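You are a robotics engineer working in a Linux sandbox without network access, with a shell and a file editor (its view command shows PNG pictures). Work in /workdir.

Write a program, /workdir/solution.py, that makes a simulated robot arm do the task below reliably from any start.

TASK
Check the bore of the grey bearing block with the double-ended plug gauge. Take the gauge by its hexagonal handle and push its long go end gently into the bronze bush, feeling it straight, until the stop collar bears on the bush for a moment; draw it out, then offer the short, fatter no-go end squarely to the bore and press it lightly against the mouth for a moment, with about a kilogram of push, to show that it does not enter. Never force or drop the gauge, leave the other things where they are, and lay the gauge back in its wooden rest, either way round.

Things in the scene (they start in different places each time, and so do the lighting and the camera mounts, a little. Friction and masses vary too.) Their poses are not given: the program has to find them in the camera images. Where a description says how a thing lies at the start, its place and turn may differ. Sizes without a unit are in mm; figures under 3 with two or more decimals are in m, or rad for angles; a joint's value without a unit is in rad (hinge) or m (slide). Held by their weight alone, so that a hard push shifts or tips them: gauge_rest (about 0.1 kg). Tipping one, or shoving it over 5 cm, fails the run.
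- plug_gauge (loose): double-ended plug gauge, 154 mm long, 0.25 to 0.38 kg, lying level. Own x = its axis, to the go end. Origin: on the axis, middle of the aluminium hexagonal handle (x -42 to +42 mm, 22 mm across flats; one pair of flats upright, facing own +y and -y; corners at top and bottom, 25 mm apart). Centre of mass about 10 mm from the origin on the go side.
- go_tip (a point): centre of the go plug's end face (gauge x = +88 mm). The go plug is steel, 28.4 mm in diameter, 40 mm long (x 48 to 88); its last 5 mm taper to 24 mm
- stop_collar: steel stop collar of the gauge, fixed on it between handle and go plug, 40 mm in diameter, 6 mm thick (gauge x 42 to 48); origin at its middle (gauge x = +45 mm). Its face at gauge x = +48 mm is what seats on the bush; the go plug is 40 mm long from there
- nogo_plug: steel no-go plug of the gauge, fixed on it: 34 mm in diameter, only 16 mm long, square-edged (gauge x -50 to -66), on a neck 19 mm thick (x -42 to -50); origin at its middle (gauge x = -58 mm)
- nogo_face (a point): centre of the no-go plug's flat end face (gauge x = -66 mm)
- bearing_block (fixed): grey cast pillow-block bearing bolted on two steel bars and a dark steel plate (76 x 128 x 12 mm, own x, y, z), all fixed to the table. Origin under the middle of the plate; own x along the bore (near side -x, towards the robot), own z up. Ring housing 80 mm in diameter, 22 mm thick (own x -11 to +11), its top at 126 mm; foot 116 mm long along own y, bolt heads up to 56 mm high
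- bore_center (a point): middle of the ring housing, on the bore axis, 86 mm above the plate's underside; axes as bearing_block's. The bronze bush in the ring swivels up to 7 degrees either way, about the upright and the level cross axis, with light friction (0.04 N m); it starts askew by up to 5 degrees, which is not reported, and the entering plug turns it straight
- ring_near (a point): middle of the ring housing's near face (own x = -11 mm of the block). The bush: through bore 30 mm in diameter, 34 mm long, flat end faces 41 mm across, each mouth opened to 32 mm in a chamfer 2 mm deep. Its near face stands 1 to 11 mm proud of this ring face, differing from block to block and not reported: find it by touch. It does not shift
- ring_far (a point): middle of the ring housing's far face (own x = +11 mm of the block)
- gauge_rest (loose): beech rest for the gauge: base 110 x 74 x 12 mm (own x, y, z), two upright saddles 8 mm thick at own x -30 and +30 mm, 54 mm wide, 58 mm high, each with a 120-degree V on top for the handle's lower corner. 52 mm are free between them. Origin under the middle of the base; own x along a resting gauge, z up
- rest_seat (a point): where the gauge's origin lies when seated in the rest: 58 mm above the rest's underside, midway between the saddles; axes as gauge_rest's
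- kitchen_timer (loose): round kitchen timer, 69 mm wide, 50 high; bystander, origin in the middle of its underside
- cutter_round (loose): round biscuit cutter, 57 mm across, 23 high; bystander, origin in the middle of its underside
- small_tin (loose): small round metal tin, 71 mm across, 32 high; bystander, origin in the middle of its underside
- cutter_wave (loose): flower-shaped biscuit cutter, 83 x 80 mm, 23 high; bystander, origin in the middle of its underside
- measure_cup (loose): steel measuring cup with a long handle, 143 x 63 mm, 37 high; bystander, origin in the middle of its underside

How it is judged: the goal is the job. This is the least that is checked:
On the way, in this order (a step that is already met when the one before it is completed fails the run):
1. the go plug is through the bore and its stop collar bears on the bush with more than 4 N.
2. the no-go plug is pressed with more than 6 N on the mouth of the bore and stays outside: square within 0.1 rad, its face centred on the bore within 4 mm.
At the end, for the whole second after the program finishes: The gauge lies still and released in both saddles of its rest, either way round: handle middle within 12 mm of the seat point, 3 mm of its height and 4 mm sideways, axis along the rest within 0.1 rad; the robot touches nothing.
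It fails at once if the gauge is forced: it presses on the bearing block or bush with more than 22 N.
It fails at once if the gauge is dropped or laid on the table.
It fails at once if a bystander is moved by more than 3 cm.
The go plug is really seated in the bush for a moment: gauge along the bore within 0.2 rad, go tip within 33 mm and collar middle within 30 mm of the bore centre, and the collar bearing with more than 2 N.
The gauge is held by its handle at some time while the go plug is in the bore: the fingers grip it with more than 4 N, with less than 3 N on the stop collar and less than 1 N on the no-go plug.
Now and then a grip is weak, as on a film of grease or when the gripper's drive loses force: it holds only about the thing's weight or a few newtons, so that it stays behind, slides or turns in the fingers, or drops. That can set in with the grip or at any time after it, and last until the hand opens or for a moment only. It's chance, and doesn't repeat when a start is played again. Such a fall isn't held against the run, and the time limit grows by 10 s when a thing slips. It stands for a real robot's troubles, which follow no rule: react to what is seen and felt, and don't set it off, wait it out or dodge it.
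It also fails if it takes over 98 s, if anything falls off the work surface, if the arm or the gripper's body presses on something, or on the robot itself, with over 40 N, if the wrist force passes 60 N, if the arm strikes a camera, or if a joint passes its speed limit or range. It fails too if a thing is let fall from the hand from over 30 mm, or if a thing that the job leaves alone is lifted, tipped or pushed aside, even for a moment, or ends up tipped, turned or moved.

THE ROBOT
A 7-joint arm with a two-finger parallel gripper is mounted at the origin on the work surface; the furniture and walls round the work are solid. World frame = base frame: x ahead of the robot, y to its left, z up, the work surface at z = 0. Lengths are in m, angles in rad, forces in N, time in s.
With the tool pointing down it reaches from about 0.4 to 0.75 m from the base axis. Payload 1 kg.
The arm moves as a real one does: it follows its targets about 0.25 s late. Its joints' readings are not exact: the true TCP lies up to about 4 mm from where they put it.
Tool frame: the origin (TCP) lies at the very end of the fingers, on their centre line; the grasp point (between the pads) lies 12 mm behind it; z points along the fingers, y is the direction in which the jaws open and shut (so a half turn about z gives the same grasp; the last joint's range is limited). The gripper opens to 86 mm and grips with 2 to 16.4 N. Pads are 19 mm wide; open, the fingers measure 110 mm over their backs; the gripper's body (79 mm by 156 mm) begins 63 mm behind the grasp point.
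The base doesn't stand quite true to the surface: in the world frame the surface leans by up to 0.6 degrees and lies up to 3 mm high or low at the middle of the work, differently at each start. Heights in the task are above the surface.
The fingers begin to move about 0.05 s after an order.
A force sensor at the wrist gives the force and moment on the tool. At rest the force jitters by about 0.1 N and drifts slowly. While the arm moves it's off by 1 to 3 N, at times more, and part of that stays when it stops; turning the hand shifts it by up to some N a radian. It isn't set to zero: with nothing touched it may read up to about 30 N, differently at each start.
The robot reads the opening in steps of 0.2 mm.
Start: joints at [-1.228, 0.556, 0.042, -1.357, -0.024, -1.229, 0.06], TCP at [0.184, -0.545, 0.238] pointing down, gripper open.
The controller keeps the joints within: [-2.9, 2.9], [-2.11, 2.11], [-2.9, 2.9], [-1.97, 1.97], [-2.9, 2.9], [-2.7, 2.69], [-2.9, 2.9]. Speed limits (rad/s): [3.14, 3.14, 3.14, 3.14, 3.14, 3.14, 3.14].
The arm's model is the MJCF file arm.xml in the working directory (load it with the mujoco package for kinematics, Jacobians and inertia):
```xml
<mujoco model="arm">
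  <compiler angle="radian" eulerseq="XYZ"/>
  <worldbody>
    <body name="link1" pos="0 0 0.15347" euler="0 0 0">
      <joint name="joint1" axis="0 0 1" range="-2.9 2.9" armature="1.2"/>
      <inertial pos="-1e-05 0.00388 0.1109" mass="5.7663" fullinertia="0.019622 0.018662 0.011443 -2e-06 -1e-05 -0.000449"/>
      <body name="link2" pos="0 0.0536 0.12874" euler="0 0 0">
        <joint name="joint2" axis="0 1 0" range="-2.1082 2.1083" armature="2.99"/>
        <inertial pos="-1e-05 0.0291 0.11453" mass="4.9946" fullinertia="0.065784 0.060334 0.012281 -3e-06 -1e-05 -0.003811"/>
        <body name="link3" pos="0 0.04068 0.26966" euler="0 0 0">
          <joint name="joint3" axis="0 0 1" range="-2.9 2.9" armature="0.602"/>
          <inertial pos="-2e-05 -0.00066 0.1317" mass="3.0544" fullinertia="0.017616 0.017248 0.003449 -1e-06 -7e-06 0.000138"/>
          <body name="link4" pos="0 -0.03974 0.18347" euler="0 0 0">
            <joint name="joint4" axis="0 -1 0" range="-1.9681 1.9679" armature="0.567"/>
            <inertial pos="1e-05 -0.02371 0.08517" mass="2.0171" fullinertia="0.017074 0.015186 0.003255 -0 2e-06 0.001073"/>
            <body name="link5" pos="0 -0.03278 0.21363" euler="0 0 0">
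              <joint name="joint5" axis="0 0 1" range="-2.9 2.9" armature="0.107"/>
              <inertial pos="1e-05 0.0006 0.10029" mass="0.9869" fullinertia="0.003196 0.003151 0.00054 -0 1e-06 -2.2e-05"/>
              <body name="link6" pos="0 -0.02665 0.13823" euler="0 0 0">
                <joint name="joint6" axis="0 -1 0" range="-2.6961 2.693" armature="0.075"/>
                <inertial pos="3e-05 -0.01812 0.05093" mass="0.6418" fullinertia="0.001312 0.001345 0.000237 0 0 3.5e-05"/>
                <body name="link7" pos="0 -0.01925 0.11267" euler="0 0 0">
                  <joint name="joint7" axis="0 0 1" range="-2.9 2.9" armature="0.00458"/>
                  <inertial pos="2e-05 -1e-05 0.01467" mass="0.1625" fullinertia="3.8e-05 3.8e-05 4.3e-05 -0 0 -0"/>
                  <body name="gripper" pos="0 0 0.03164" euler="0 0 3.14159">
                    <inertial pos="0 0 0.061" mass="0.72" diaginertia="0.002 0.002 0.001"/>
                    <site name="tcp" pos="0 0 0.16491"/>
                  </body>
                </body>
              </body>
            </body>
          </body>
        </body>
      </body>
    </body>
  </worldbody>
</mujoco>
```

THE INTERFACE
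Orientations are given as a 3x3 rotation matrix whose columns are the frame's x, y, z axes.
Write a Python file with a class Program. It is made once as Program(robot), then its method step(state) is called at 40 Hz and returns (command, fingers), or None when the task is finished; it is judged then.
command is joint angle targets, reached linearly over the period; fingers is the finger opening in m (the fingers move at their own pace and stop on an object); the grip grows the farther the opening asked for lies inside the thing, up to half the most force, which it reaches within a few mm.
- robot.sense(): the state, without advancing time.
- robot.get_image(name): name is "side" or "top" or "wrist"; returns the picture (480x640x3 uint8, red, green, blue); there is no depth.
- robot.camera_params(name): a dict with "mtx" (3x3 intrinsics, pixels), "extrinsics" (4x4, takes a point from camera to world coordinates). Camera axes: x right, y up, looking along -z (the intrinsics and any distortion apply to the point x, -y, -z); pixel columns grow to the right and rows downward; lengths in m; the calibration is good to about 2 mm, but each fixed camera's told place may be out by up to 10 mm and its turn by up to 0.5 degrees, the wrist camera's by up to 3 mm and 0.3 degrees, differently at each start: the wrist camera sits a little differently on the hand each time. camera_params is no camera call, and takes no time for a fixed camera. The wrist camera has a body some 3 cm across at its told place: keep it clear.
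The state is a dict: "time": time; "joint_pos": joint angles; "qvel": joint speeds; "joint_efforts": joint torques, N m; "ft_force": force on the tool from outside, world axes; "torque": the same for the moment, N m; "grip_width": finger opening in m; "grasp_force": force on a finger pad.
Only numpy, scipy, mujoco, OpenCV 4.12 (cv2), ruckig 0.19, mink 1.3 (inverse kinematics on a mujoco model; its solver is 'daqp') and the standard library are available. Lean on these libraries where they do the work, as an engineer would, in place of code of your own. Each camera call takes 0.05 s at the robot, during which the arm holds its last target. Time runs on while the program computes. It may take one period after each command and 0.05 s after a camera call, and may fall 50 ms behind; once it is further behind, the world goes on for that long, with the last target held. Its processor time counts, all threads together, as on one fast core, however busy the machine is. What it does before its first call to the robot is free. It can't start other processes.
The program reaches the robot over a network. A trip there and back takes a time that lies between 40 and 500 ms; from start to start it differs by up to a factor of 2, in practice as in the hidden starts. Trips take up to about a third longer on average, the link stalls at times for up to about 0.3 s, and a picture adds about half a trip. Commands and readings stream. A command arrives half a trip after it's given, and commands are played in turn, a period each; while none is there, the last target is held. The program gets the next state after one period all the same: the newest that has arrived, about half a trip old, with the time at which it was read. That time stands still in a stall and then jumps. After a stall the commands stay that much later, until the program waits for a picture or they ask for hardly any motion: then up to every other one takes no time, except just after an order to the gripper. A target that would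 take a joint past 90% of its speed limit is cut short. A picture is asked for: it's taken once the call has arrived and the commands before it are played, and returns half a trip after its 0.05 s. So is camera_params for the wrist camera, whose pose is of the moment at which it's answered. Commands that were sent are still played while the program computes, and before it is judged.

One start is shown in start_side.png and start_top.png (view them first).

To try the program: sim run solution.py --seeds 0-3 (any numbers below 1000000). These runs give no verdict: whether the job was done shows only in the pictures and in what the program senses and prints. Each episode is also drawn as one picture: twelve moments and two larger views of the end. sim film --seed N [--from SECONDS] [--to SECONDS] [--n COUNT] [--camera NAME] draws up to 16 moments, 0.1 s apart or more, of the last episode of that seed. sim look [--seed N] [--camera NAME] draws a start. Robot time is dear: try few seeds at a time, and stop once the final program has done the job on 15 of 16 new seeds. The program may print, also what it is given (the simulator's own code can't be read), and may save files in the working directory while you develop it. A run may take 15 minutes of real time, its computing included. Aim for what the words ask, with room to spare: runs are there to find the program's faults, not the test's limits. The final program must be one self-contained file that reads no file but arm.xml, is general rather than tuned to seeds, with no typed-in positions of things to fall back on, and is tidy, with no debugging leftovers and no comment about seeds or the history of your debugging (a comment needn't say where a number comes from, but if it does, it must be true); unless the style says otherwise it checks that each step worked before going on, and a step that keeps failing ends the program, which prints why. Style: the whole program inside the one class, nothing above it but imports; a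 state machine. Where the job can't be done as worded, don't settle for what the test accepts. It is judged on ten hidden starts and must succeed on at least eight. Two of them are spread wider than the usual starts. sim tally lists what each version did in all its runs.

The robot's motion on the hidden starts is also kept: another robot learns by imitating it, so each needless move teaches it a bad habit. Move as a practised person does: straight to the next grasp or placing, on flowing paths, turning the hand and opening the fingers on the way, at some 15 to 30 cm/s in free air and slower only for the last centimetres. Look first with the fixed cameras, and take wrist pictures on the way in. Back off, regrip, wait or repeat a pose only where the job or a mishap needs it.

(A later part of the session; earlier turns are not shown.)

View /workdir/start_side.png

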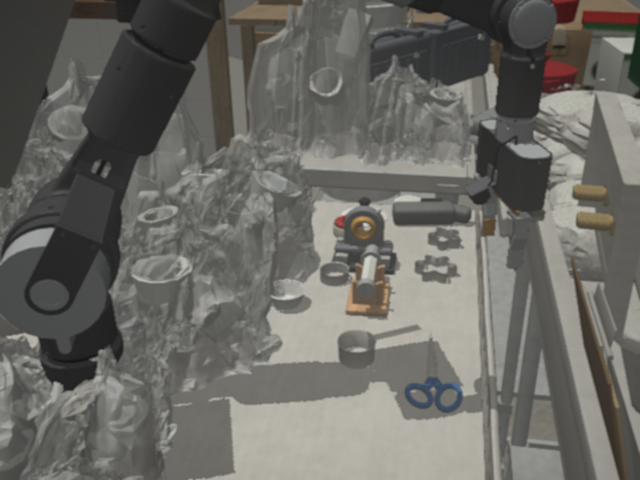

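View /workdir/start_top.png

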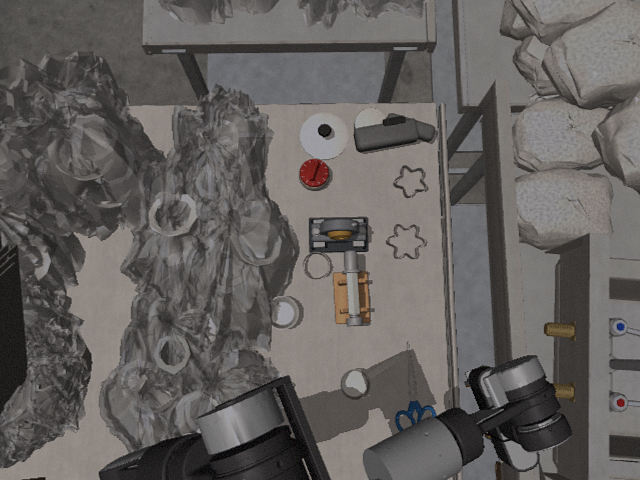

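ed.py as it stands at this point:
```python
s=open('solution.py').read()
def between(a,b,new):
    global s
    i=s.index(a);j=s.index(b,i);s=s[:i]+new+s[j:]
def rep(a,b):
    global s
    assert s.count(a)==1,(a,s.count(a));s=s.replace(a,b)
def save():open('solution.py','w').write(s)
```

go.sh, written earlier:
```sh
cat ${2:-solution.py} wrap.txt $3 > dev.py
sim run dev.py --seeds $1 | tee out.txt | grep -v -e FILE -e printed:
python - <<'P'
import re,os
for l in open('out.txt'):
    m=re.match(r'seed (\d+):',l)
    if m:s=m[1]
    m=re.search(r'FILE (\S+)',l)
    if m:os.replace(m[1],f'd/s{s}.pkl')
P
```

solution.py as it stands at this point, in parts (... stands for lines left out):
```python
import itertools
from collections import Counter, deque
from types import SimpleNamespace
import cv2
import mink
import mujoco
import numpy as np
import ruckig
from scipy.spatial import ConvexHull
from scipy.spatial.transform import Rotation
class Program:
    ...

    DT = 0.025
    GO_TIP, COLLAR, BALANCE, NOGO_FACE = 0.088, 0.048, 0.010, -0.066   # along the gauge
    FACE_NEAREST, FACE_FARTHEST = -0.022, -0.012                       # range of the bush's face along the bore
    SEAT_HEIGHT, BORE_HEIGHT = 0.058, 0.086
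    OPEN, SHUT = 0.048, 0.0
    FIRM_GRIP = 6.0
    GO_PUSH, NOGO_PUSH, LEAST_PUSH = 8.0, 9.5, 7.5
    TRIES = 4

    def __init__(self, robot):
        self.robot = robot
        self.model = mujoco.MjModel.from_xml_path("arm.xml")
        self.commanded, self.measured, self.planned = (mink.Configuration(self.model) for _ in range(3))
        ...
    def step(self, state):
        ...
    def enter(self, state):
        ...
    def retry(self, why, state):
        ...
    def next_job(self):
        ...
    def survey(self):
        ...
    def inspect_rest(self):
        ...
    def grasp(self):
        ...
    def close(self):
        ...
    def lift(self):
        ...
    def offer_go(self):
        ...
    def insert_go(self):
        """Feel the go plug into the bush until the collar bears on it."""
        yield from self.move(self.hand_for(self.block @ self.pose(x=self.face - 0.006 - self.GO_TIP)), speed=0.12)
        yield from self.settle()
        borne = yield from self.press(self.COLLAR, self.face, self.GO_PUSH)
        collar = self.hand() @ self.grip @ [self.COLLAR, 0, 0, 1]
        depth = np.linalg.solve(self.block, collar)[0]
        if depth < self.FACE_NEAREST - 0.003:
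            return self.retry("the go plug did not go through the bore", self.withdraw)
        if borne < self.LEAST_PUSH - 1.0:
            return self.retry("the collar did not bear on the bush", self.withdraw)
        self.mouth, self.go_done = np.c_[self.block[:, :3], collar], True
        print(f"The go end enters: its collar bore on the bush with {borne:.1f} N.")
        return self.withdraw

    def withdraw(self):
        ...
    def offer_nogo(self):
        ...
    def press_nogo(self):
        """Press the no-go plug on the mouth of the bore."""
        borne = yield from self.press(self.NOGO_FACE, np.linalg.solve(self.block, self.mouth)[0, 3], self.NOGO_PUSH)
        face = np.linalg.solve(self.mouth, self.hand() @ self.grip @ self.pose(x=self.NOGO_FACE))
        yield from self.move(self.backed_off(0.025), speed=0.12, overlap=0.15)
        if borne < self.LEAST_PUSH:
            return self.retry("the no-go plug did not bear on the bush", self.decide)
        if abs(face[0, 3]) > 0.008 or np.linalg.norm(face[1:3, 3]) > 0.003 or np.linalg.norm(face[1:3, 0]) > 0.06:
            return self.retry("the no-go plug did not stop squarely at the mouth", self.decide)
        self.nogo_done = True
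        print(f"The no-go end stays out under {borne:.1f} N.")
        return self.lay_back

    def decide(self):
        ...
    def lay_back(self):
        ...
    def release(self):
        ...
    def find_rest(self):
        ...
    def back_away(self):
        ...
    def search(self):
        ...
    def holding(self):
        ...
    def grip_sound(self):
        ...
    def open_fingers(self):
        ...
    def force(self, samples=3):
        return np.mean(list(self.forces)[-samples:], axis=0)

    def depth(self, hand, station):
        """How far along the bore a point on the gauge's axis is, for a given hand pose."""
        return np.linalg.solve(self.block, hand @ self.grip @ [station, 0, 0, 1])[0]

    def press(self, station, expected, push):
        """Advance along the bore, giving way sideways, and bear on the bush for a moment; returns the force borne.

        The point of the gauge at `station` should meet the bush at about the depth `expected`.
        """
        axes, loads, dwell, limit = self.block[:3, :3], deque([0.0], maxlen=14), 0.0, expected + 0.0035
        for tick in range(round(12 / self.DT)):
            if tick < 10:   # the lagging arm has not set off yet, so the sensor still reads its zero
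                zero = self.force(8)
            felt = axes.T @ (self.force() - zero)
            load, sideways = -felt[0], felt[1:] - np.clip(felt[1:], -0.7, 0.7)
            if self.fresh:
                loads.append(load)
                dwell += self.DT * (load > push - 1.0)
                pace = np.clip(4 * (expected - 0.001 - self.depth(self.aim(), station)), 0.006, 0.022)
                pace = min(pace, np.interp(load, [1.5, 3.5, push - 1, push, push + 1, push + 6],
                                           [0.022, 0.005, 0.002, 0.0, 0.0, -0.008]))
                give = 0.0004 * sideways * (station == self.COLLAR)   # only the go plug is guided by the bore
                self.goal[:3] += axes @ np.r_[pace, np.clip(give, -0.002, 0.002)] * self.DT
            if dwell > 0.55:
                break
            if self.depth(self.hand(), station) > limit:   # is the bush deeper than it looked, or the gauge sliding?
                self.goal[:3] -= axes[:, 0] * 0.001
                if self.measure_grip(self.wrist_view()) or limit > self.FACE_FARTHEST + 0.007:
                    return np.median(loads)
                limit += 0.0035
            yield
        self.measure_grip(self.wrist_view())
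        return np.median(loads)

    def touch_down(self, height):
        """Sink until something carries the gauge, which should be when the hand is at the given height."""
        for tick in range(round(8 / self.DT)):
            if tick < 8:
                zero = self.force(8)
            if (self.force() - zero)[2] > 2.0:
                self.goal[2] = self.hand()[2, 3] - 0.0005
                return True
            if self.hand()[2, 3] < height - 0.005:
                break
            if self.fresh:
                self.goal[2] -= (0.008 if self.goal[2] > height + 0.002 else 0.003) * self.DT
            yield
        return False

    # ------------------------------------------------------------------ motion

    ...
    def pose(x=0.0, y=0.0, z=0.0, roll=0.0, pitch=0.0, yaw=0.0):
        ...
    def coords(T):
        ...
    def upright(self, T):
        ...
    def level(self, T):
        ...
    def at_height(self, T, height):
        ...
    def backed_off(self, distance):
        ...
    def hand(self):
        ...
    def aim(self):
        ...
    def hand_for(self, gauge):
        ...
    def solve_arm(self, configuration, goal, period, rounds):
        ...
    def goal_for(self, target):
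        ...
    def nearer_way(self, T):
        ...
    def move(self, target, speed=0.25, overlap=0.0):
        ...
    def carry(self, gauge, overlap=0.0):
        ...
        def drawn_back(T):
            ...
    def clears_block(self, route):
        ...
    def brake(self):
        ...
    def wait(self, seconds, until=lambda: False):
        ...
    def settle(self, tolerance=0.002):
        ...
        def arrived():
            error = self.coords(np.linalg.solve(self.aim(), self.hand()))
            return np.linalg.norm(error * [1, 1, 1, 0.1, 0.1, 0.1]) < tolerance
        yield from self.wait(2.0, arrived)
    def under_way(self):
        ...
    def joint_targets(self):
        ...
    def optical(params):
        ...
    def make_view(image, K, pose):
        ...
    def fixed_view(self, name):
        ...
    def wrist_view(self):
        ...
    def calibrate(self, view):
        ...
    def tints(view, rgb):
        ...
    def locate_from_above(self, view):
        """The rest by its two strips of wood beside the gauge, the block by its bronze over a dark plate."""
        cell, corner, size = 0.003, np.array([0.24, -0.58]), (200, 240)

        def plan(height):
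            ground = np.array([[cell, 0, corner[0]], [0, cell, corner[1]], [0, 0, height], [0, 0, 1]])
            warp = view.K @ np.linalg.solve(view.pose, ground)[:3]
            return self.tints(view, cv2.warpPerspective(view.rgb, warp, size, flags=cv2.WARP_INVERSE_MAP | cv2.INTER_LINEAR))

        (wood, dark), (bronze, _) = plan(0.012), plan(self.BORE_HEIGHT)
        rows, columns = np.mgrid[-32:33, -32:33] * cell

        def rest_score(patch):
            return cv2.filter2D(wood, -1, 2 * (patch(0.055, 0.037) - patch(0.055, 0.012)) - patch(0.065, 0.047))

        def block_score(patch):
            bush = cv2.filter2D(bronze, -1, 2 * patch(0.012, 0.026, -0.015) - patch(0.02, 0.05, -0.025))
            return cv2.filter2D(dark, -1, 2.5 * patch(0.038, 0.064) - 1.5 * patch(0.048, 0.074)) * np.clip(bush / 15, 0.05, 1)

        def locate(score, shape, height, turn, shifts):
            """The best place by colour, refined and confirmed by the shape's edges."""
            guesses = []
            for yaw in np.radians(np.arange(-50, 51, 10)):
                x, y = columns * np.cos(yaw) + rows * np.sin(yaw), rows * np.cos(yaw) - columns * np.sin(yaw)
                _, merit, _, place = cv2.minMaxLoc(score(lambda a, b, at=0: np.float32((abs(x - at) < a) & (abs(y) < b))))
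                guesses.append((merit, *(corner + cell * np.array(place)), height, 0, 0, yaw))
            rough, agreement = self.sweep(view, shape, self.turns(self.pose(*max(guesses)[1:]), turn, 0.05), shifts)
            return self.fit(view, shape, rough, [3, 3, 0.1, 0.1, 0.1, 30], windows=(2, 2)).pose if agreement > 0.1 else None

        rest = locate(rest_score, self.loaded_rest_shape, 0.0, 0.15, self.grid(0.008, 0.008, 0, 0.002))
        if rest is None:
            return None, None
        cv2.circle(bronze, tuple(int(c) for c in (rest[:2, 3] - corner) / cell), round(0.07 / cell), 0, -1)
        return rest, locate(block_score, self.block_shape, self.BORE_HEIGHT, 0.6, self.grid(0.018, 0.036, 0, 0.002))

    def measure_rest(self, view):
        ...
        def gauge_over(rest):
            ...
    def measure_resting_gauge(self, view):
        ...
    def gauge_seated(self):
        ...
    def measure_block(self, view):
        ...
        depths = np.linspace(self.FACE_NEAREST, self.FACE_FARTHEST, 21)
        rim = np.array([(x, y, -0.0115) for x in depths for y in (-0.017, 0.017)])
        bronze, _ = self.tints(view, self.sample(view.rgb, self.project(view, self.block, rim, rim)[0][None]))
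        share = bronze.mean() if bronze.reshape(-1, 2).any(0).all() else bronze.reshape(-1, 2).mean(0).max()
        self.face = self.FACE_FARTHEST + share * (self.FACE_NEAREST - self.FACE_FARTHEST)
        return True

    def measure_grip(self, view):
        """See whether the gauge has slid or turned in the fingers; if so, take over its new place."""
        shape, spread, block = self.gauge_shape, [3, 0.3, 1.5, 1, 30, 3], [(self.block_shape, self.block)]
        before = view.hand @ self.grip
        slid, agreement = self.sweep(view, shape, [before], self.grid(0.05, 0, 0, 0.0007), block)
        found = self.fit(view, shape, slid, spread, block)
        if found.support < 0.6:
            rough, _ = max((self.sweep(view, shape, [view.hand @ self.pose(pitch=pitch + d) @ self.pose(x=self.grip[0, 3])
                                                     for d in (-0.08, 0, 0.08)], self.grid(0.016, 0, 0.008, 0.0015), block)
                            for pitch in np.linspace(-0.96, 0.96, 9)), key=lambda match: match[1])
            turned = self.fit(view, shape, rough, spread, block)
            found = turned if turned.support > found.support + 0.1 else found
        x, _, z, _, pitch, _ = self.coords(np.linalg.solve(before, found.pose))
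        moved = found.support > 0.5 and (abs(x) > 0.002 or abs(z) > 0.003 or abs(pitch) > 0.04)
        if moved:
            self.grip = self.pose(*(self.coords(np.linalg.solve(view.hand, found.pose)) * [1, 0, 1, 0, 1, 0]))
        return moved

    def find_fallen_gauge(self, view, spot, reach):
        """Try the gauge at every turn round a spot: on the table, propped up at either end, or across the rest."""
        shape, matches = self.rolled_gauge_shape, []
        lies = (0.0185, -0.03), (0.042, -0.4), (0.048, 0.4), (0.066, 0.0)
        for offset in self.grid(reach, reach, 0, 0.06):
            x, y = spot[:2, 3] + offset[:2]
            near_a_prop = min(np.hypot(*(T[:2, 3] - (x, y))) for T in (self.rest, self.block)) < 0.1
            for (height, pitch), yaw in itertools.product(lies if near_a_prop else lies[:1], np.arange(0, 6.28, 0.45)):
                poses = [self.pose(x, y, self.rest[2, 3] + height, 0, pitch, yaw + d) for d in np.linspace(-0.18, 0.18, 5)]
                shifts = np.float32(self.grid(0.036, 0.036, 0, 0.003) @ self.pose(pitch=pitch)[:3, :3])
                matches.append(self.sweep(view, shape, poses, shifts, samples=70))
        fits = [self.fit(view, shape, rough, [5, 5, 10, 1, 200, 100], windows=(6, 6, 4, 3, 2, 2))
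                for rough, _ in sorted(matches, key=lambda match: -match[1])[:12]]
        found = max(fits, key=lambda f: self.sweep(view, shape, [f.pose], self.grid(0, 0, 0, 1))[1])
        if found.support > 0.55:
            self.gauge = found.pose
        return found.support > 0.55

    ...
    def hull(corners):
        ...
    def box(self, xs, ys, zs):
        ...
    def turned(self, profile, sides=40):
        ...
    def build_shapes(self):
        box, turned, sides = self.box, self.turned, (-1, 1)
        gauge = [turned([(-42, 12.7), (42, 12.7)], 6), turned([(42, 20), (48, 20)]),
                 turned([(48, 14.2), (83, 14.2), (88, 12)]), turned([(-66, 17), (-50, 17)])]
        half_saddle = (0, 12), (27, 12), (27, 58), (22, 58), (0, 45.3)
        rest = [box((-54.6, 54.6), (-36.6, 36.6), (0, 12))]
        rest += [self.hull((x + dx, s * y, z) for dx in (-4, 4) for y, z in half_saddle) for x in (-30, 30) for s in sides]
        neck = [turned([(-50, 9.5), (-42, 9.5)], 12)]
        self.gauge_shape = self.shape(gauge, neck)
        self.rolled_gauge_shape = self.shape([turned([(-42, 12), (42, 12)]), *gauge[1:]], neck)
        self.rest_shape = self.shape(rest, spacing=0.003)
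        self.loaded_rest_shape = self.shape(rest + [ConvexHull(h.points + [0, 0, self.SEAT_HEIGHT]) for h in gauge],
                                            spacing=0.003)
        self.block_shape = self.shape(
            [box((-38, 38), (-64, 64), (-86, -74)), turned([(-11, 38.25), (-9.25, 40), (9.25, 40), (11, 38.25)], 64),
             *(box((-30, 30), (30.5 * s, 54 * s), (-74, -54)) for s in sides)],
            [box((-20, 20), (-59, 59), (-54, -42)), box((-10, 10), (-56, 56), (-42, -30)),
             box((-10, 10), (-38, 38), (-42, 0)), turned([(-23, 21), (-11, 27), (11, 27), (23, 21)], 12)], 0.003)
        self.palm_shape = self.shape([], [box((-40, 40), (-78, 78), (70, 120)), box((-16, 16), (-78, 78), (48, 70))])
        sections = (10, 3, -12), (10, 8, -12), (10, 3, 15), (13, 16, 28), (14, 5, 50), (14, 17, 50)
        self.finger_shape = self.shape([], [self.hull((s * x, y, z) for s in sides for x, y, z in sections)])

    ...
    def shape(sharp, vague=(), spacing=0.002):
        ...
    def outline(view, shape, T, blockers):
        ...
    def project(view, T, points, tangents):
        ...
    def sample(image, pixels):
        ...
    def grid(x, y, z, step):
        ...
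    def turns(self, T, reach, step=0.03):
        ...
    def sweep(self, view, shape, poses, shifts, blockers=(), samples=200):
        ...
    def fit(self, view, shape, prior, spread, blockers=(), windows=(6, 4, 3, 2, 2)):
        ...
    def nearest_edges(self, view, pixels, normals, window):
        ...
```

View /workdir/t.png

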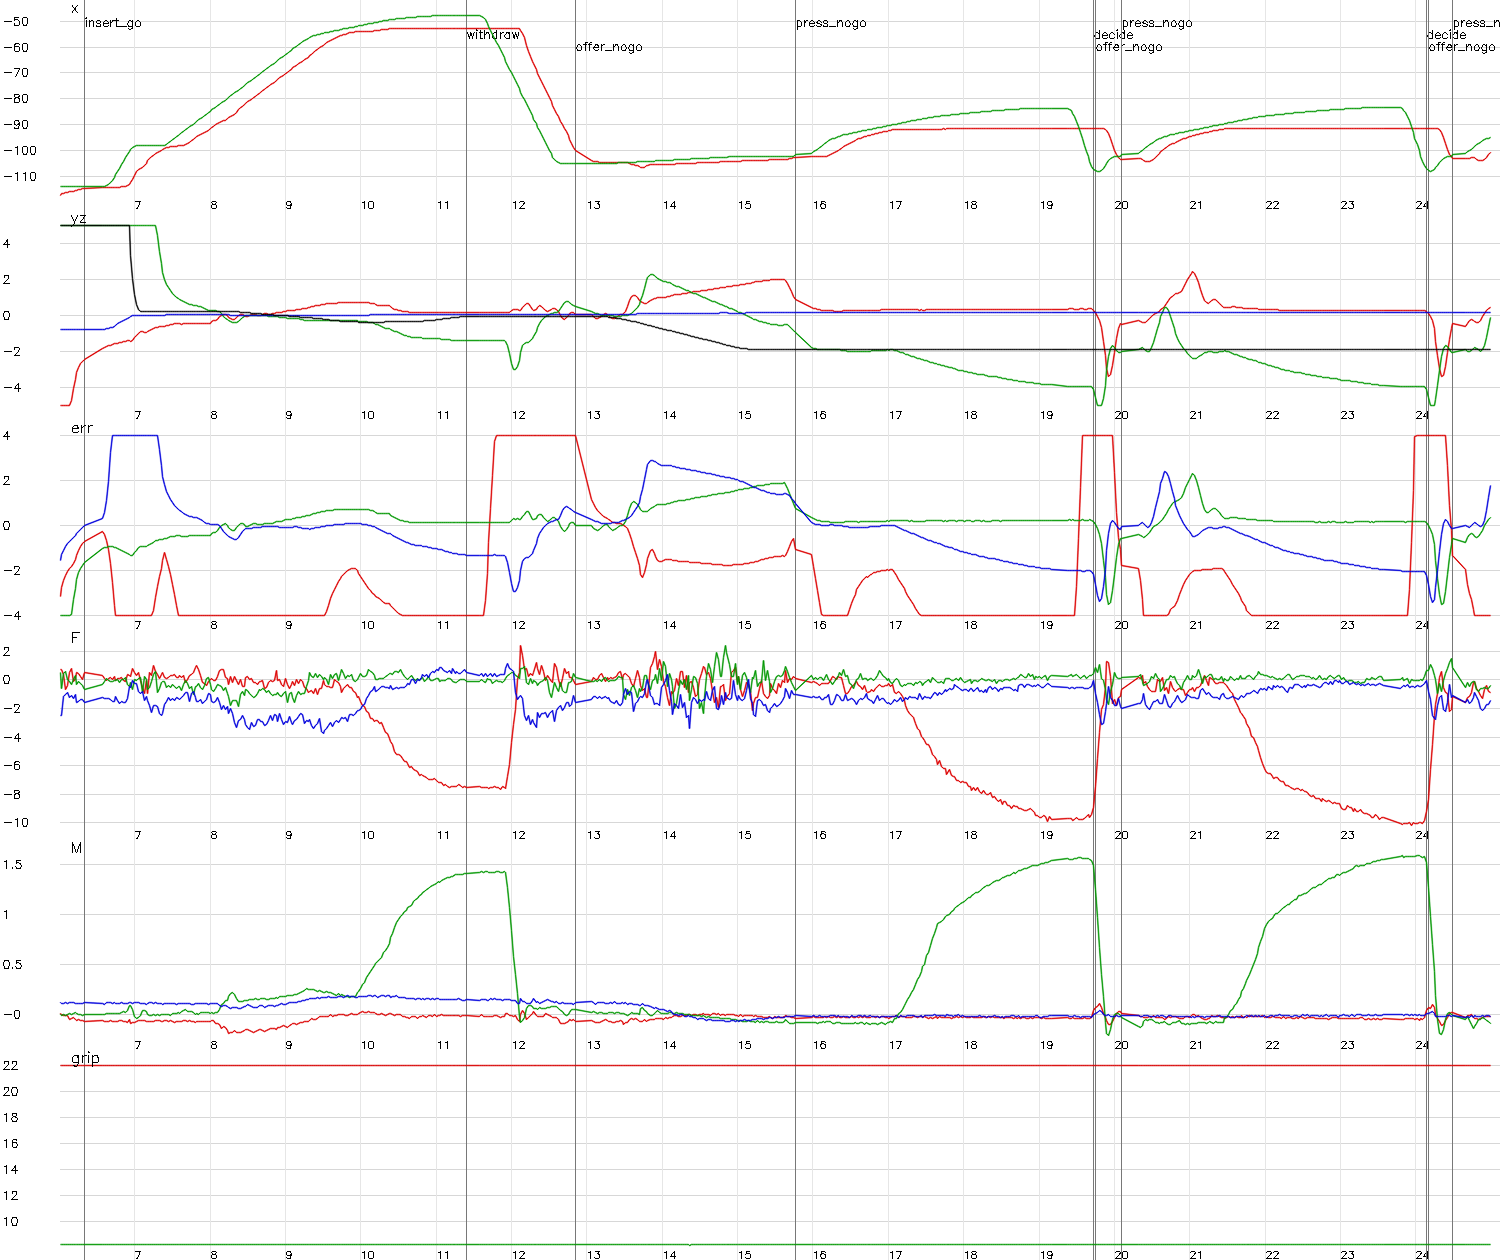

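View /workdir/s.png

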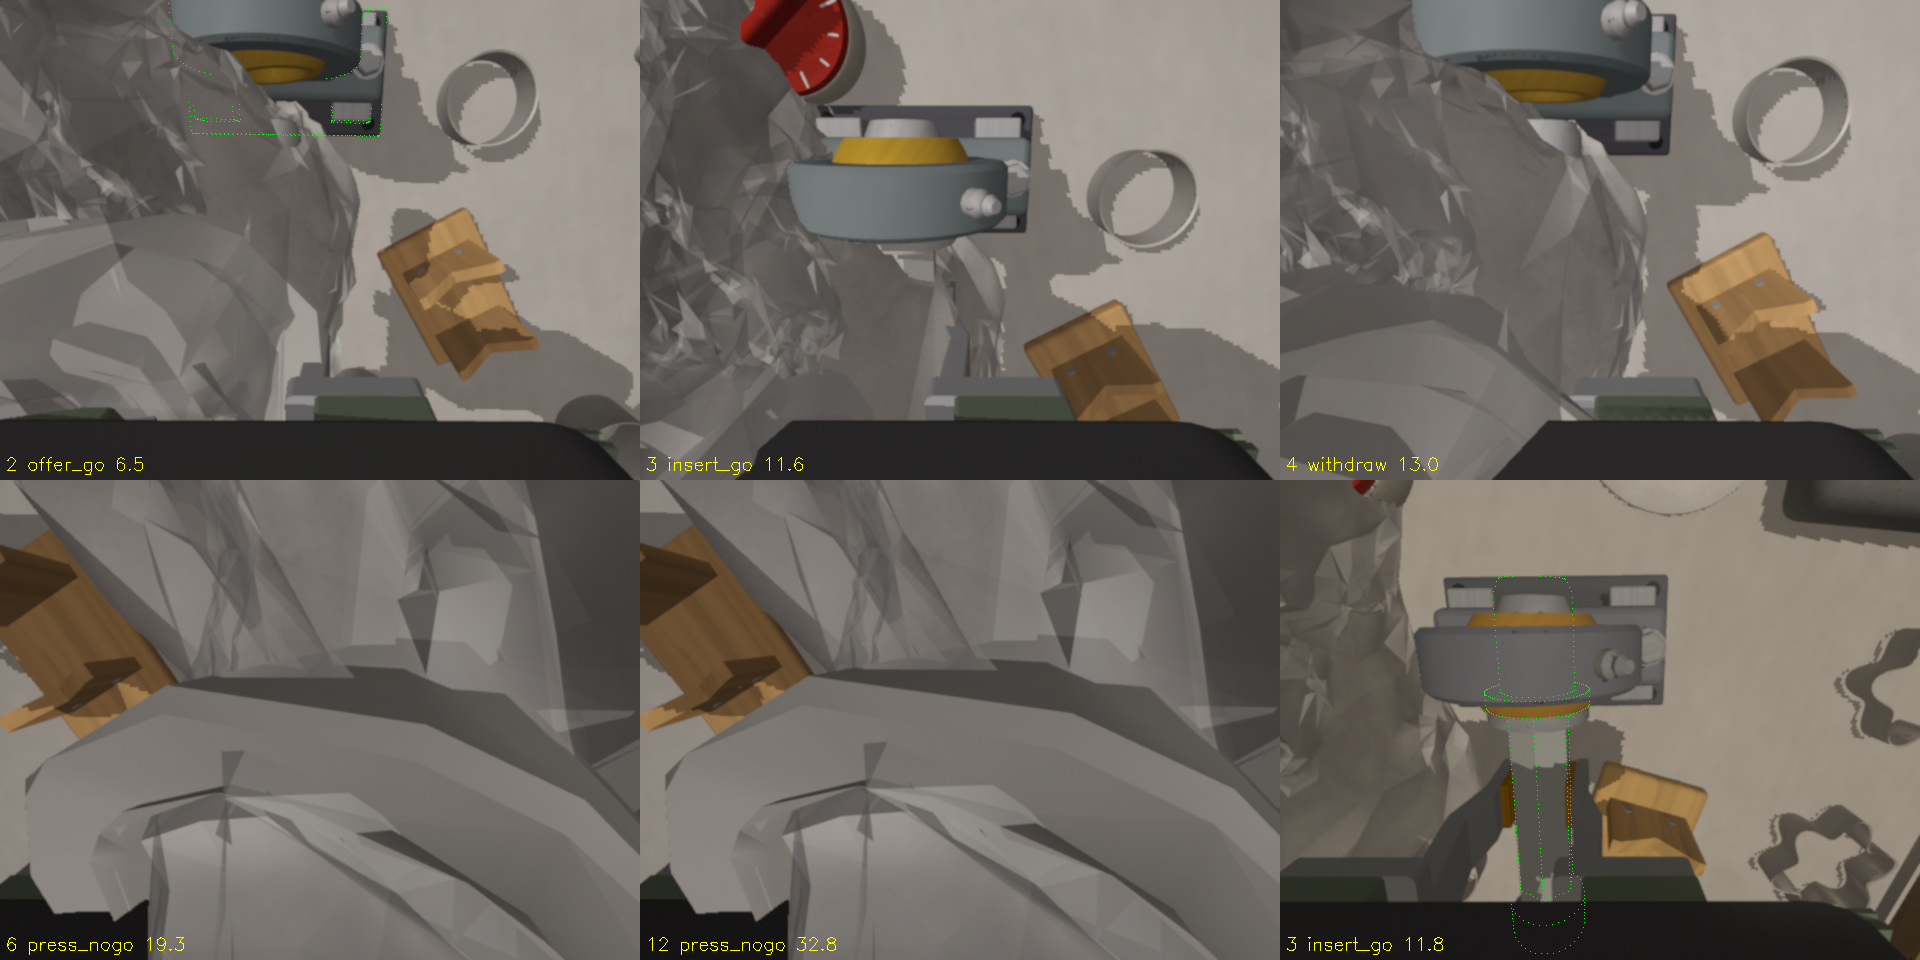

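```bash
cd /workdir; cat > e3.py <<'E'
from ed import *
between('    def press(self','    def touch_down','''    def press(self, station, expected, push):
        """Advance along the bore, bear on the bush for a moment and ease off again.

        The point of the gauge at `station` should meet the bush at about the depth `expected`.
        Returns the force that was borne, and the pose of that point under it.
        """
        axes, line = self.block[:3, :3], self.goal.copy()
        loads, dwell, limit = deque([0.0], maxlen=14), 0.0, expected + 0.0035
        for tick in range(round(12 / self.DT)):
            if tick < 10:   # the lagging arm has not set off yet, so the sensor still reads its zero
                zero = self.force(8)
            elif self.fresh:
                felt = axes.T @ (self.force() - zero)
                loads.append(-felt[0])
                dwell += self.DT * (loads[-1] > push - 1.5)
                self.keep_straight(line, felt if station == self.COLLAR else None)
            if self.fresh:
                by_distance = np.clip(4 * (expected - 0.001 - self.depth(self.aim(), station)), 0.006, 0.022)
                by_load = np.interp(loads[-1], [1.5, 3.5, push - 1.5, push, push + 1, push + 6],
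                                    [0.022, 0.006, 0.003, 0.0, 0.0, -0.008])
                self.goal[:3] += axes[:, 0] * min(by_distance, by_load) * self.DT
            if dwell > 0.6:
                self.measure_grip(self.wrist_view())
                break
            if self.depth(self.hand(), station) > limit:   # is the bush deeper than it looked, or the gauge sliding?
                if self.measure_grip(self.wrist_view()) or limit > self.FACE_FARTHEST + 0.007:
                    break
                limit += 0.0035
            yield
        reached = self.hand() @ self.grip @ self.pose(x=station)
        yield from self.move(self.pose(*self.hand()[:3, 3], *line[3:6]), speed=0.03, overlap=0.12)
        return np.median(loads), reached

    def keep_straight(self, line, felt):
        """Undo the arm's bending under load. Sideways, give way to the felt force, or without one keep to the line."""
        error = line[:6] - self.coords(self.hand())
        self.goal[3:6] += 2.0 * np.sin(error[3:]) * self.DT
        across = self.block[:3, 1:3]
        drift = 2.0 * error[:3] @ across if felt is None else 0.0004 * (felt[1:] - np.clip(felt[1:], -0.7, 0.7))
        self.goal[:3] += across @ np.clip(drift, -0.002, 0.002) * self.DT

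''')
rep('''        borne = yield from self.press(self.COLLAR, self.face, self.GO_PUSH)
        collar = self.hand() @ self.grip @ [self.COLLAR, 0, 0, 1]
        depth = np.linalg.solve(self.block, collar)[0]
''','''        borne, collar = yield from self.press(self.COLLAR, self.face, self.GO_PUSH)
        depth, y, z = np.linalg.solve(self.block, collar)[:3, 3]
''')
rep("self.mouth, self.go_done = np.c_[self.block[:, :3], collar], True","""play = np.clip([y, z], -0.0008, 0.0008)   # within the bore's clearance, touch says nothing against sight
        self.face, self.mouth, self.go_done = depth, self.block @ self.pose(depth, *([y, z] - play)), True""")
rep('''        borne = yield from self.press(self.NOGO_FACE, np.linalg.solve(self.block, self.mouth)[0, 3], self.NOGO_PUSH)
        face = np.linalg.solve(self.mouth, self.hand() @ self.grip @ self.pose(x=self.NOGO_FACE))
        yield from self.move(self.backed_off(0.025), speed=0.12, overlap=0.15)
''','''        borne, face = yield from self.press(self.NOGO_FACE, self.face, self.NOGO_PUSH)
        face = np.linalg.solve(self.mouth, face)
        yield from self.move(self.backed_off(0.015), speed=0.12, overlap=0.15)
''')
rep("8.0, 9.5, 7.5","8.5, 10.0, 7.5")
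rep('''            return np.linalg.norm(error * [1, 1, 1, 0.1, 0.1, 0.1]) < tolerance
''','''            return max(np.linalg.norm(error * [1, 1, 1, 0.1, 0.1, 0.1]), 0.02 * abs(self.reading["qvel"]).max()) < tolerance
''')
between('    def measure_grip','    def find_fallen','''    def measure_grip(self, view):
        """Update how the gauge lies in the fingers, if it is in sight; returns whether it has slid or turned."""
        shape, ring, before = self.gauge_shape, [(self.ring_shape, self.block)], view.hand @ self.grip

        def better(rough, than=None):
            found = self.fit(view, shape, rough, [3, 0.3, 1.5, 1, 30, 3], ring)
            return found if than is None or found.support > than.support + 0.1 else than

        found = better(before)
        slid, _ = self.sweep(view, shape, [before], self.grid(0.05, 0, 0, 0.0007), ring)
        if np.linalg.norm(slid[:3, 3] - found.pose[:3, 3]) > 0.002:
            found = better(slid, found)
        if found.support < 0.58:
            matches = [self.sweep(view, shape, [view.hand @ self.pose(pitch=pitch + d) @ self.pose(x=self.grip[0, 3])
                                                for d in (-0.08, 0, 0.08)], self.grid(0.016, 0, 0.008, 0.0015), ring)
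                       for pitch in np.linspace(-0.96, 0.96, 9)]
            found = better(max(matches, key=lambda match: match[1])[0], found)
        if found.support < 0.58:
            return False
        change = (self.coords(np.linalg.solve(view.hand, found.pose)) - self.coords(self.grip)) * [1, 0, 1, 0, 1, 0]
        moved = (abs(change[::2]) > [0.002, 0.003, 0.04]).any()
        self.grip = self.pose(*(self.coords(self.grip) + change * (1.0 if moved else 0.4)))
        return moved

''')
rep('''        self.block_shape = self.shape(
            [box((-38, 38), (-64, 64), (-86, -74)), turned([(-11, 38.25), (-9.25, 40), (9.25, 40), (11, 38.25)], 64),
             *(box''','''        ring = turned([(-11, 38.25), (-9.25, 40), (9.25, 40), (11, 38.25)], 64)
        self.ring_shape = self.shape([], [ring])
        self.block_shape = self.shape(
            [ring, box((-38, 38), (-64, 64), (-86, -74)), *(box''')
rep("def locate(score, shape, height, turn, shifts):","def locate(score, shape, height, shifts):")
rep("np.arange(-50, 51, 10)","np.arange(-36, 37, 12)")
rep("np.array(place)), height, 0, 0, yaw))","np.array(place)), height))")
rep("max(guesses)[1:]), turn, 0.05)","max(guesses)[1:]), 0.75, 0.05)")
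rep("0.0, 0.15, self.grid(0.008, 0.008,","0.0, self.grid(0.012, 0.012,")
rep("self.BORE_HEIGHT, 0.6, self.grid(0.018, 0.036","self.BORE_HEIGHT, self.grid(0.018, 0.04")
save()
E
python e3.py
cat >> wrap.txt <<'E'
    def press(s,station,expected,push):
        b,T=yield from Base.press(s,station,expected,push)
        print('  dbg exp %.1f borne %.1f'%(expected*1e3,b),s.coords(np.linalg.solve(s.block,T))*1e3,'grip',s.coords(s.grip)[::2]*1e3); return b,T
    def touch_down(s,h):
        r=yield from Base.touch_down(s,h); print('  dbg down %.1f'%((s.hand()[2,3]-h)*1e3)); return r
E
for s in 28 41 70 11; do bash go.sh $s; python an.py $s | grep -E 'block|pads'; done;  python an.py 28 >/dev/null; cp s.png s2.png; python an.py 11 6 25 >/dev/null
```

View /workdir/t.png

View /workdir/s2.png

```text
seed 28: ran (28.42 s, 0.23 s of it while the program computed)
  peaks (forces smoothed over 0.04 s; joint_speed as a share of its limit): {'wrist_N': 11.99, 'joint_speed': 0.58}
      dbg exp -15.8 borne 7.7 [-15.5   0.4  -1.3   0.6   5.9   0.1] grip [-10.3   0.4   0.2]
    The go end enters: its collar bore on the bush with 7.7 N.
      dbg exp -15.5 borne 9.7 [  -17.5    -0.     -2.2    -0.1    -5.4 -3141.5] grip [-10.3   0.4   0.2]
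    The no-go end stays out under 9.7 N.
      dbg down 2.5
    The gauge is back in its rest.
seed 28 drawn, picture: /workdir/pics/film_10_28.png
1 run
0 survey block_shape 0.58 [ 478.4 -172.4   86.     0.     0.  -196.3] 
1 inspect_rest pads 0.85 [ 492.6 -309.8  119.4   -0.2    0.3 -182.5] [ 0.2  2.6 -0.7 -0.1  0.   0.2]
2 offer_go block_shape 0.49 [ 480.2 -187.1   87.6    3.7    0.1 -239.1] [115.3   0.6 -35.2   3.8   1.8 -42. ]
seed 41: ran (24.96 s, 0.15 s of it while the program computed)
  peaks (forces smoothed over 0.04 s; joint_speed as a share of its limit): {'wrist_N': 11.56, 'joint_speed': 0.58}
      dbg exp -15.3 borne 7.8 [-15.4  -0.1  -0.8   2.   -0.1  -1.4] grip [-10.    0.5   2.7]
    The go end enters: its collar bore on the bush with 7.8 N.
      dbg exp -15.4 borne 10.1 [ -15.3    0.1    0.1   -2.2    4.7 3140.9] grip [-9.8  1.4 10.6]
    The no-go end stays out under 10.1 N.
      dbg down 1.8
    The gauge is back in its rest.
seed 41 drawn, picture: /workdir/pics/film_11_41.png
1 run
0 survey block_shape 0.62 [ 510.8 -222.9   86.    -0.     0.   193.6] 
1 inspect_rest pads 0.82 [ 374.  -273.2  123.1   -0.9   -0.5   58.7] [ 0.5  1.4  2.6 -0.3  0.   0.2]
2 offer_go block_shape 0.44 [ 516.7 -228.9   88.3   -3.     2.9  190.5] [112.3  -0.  -31.9  -2.4   2.6  -1.5]
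seed 70: ran (25.97 s, 0.22 s of it while the program computed)
  peaks (forces smoothed over 0.04 s; joint_speed as a share of its limit): {'wrist_N': 11.7, 'joint_speed': 0.57}
      dbg exp -18.9 borne 7.8 [-20.7  -0.2  -0.8   1.7   4.1  -1.6] grip [-10.1   0.4   3.8]
    The go end enters: its collar bore on the bush with 7.8 N.
      dbg exp -20.7 borne 9.8 [ -19.3   -0.1   -1.4   -1.9  -10.9 3141. ] grip [-10.    1.  -10.6]
    The no-go end stays out under 9.8 N.
      dbg down 2.1
    The gauge is back in its rest.
seed 70 drawn, picture: /workdir/pics/film_12_70.png
1 run
0 survey block_shape 0.57 [ 593.6 -208.9   86.     0.    -0.   247.9] 
1 inspect_rest pads 0.86 [ 423.6 -244.5  122.2   -0.1   -0.2 -307.4] [-0.8  3.8  1.9  0.1  0.  -0.1]
2 offer_go block_shape 0.55 [ 588.2 -212.2   82.7    6.3   -0.2  257.7] [111.7   7.8 -33.1   7.2  -0.   11. ]
seed 11: ran (25.92 s, 0.52 s of it while the program computed)
  peaks (forces smoothed over 0.04 s; joint_speed as a share of its limit): {'wrist_N': 12.5, 'joint_speed': 0.52}
      dbg exp -14.4 borne 7.6 [-15.2   0.2  -1.5  -0.9   0.3  -0. ] grip [-10.2  -0.2  -5.7]
    The go end enters: its collar bore on the bush with 7.6 N.
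      dbg exp -15.2 borne 10.6 [  -15.5     0.2    -2.3     0.4    -4.9 -3140.4] grip [-10.2  -0.2  -5.7]
    The no-go end stays out under 10.6 N.
      dbg down 0.3
    The gauge is back in its rest.
seed 11 drawn, picture: /workdir/pics/film_13_11.png
1 run
0 survey block_shape 0.72 [ 575.  -197.5   86.     0.    -0.  -278.2] 
1 inspect_rest pads 0.86 [ 393.3 -279.3  119.7   -0.8   -0.3  245. ] [-3.4  0.4 -0.8 -0.2  0.   0.1]
2 offer_go block_shape 0.46 [ 586.8 -200.2   84.5   -1.7   -0.9 -294.3] [115.1   0.5 -32.4  -0.4  -0.7 -16.2]
```

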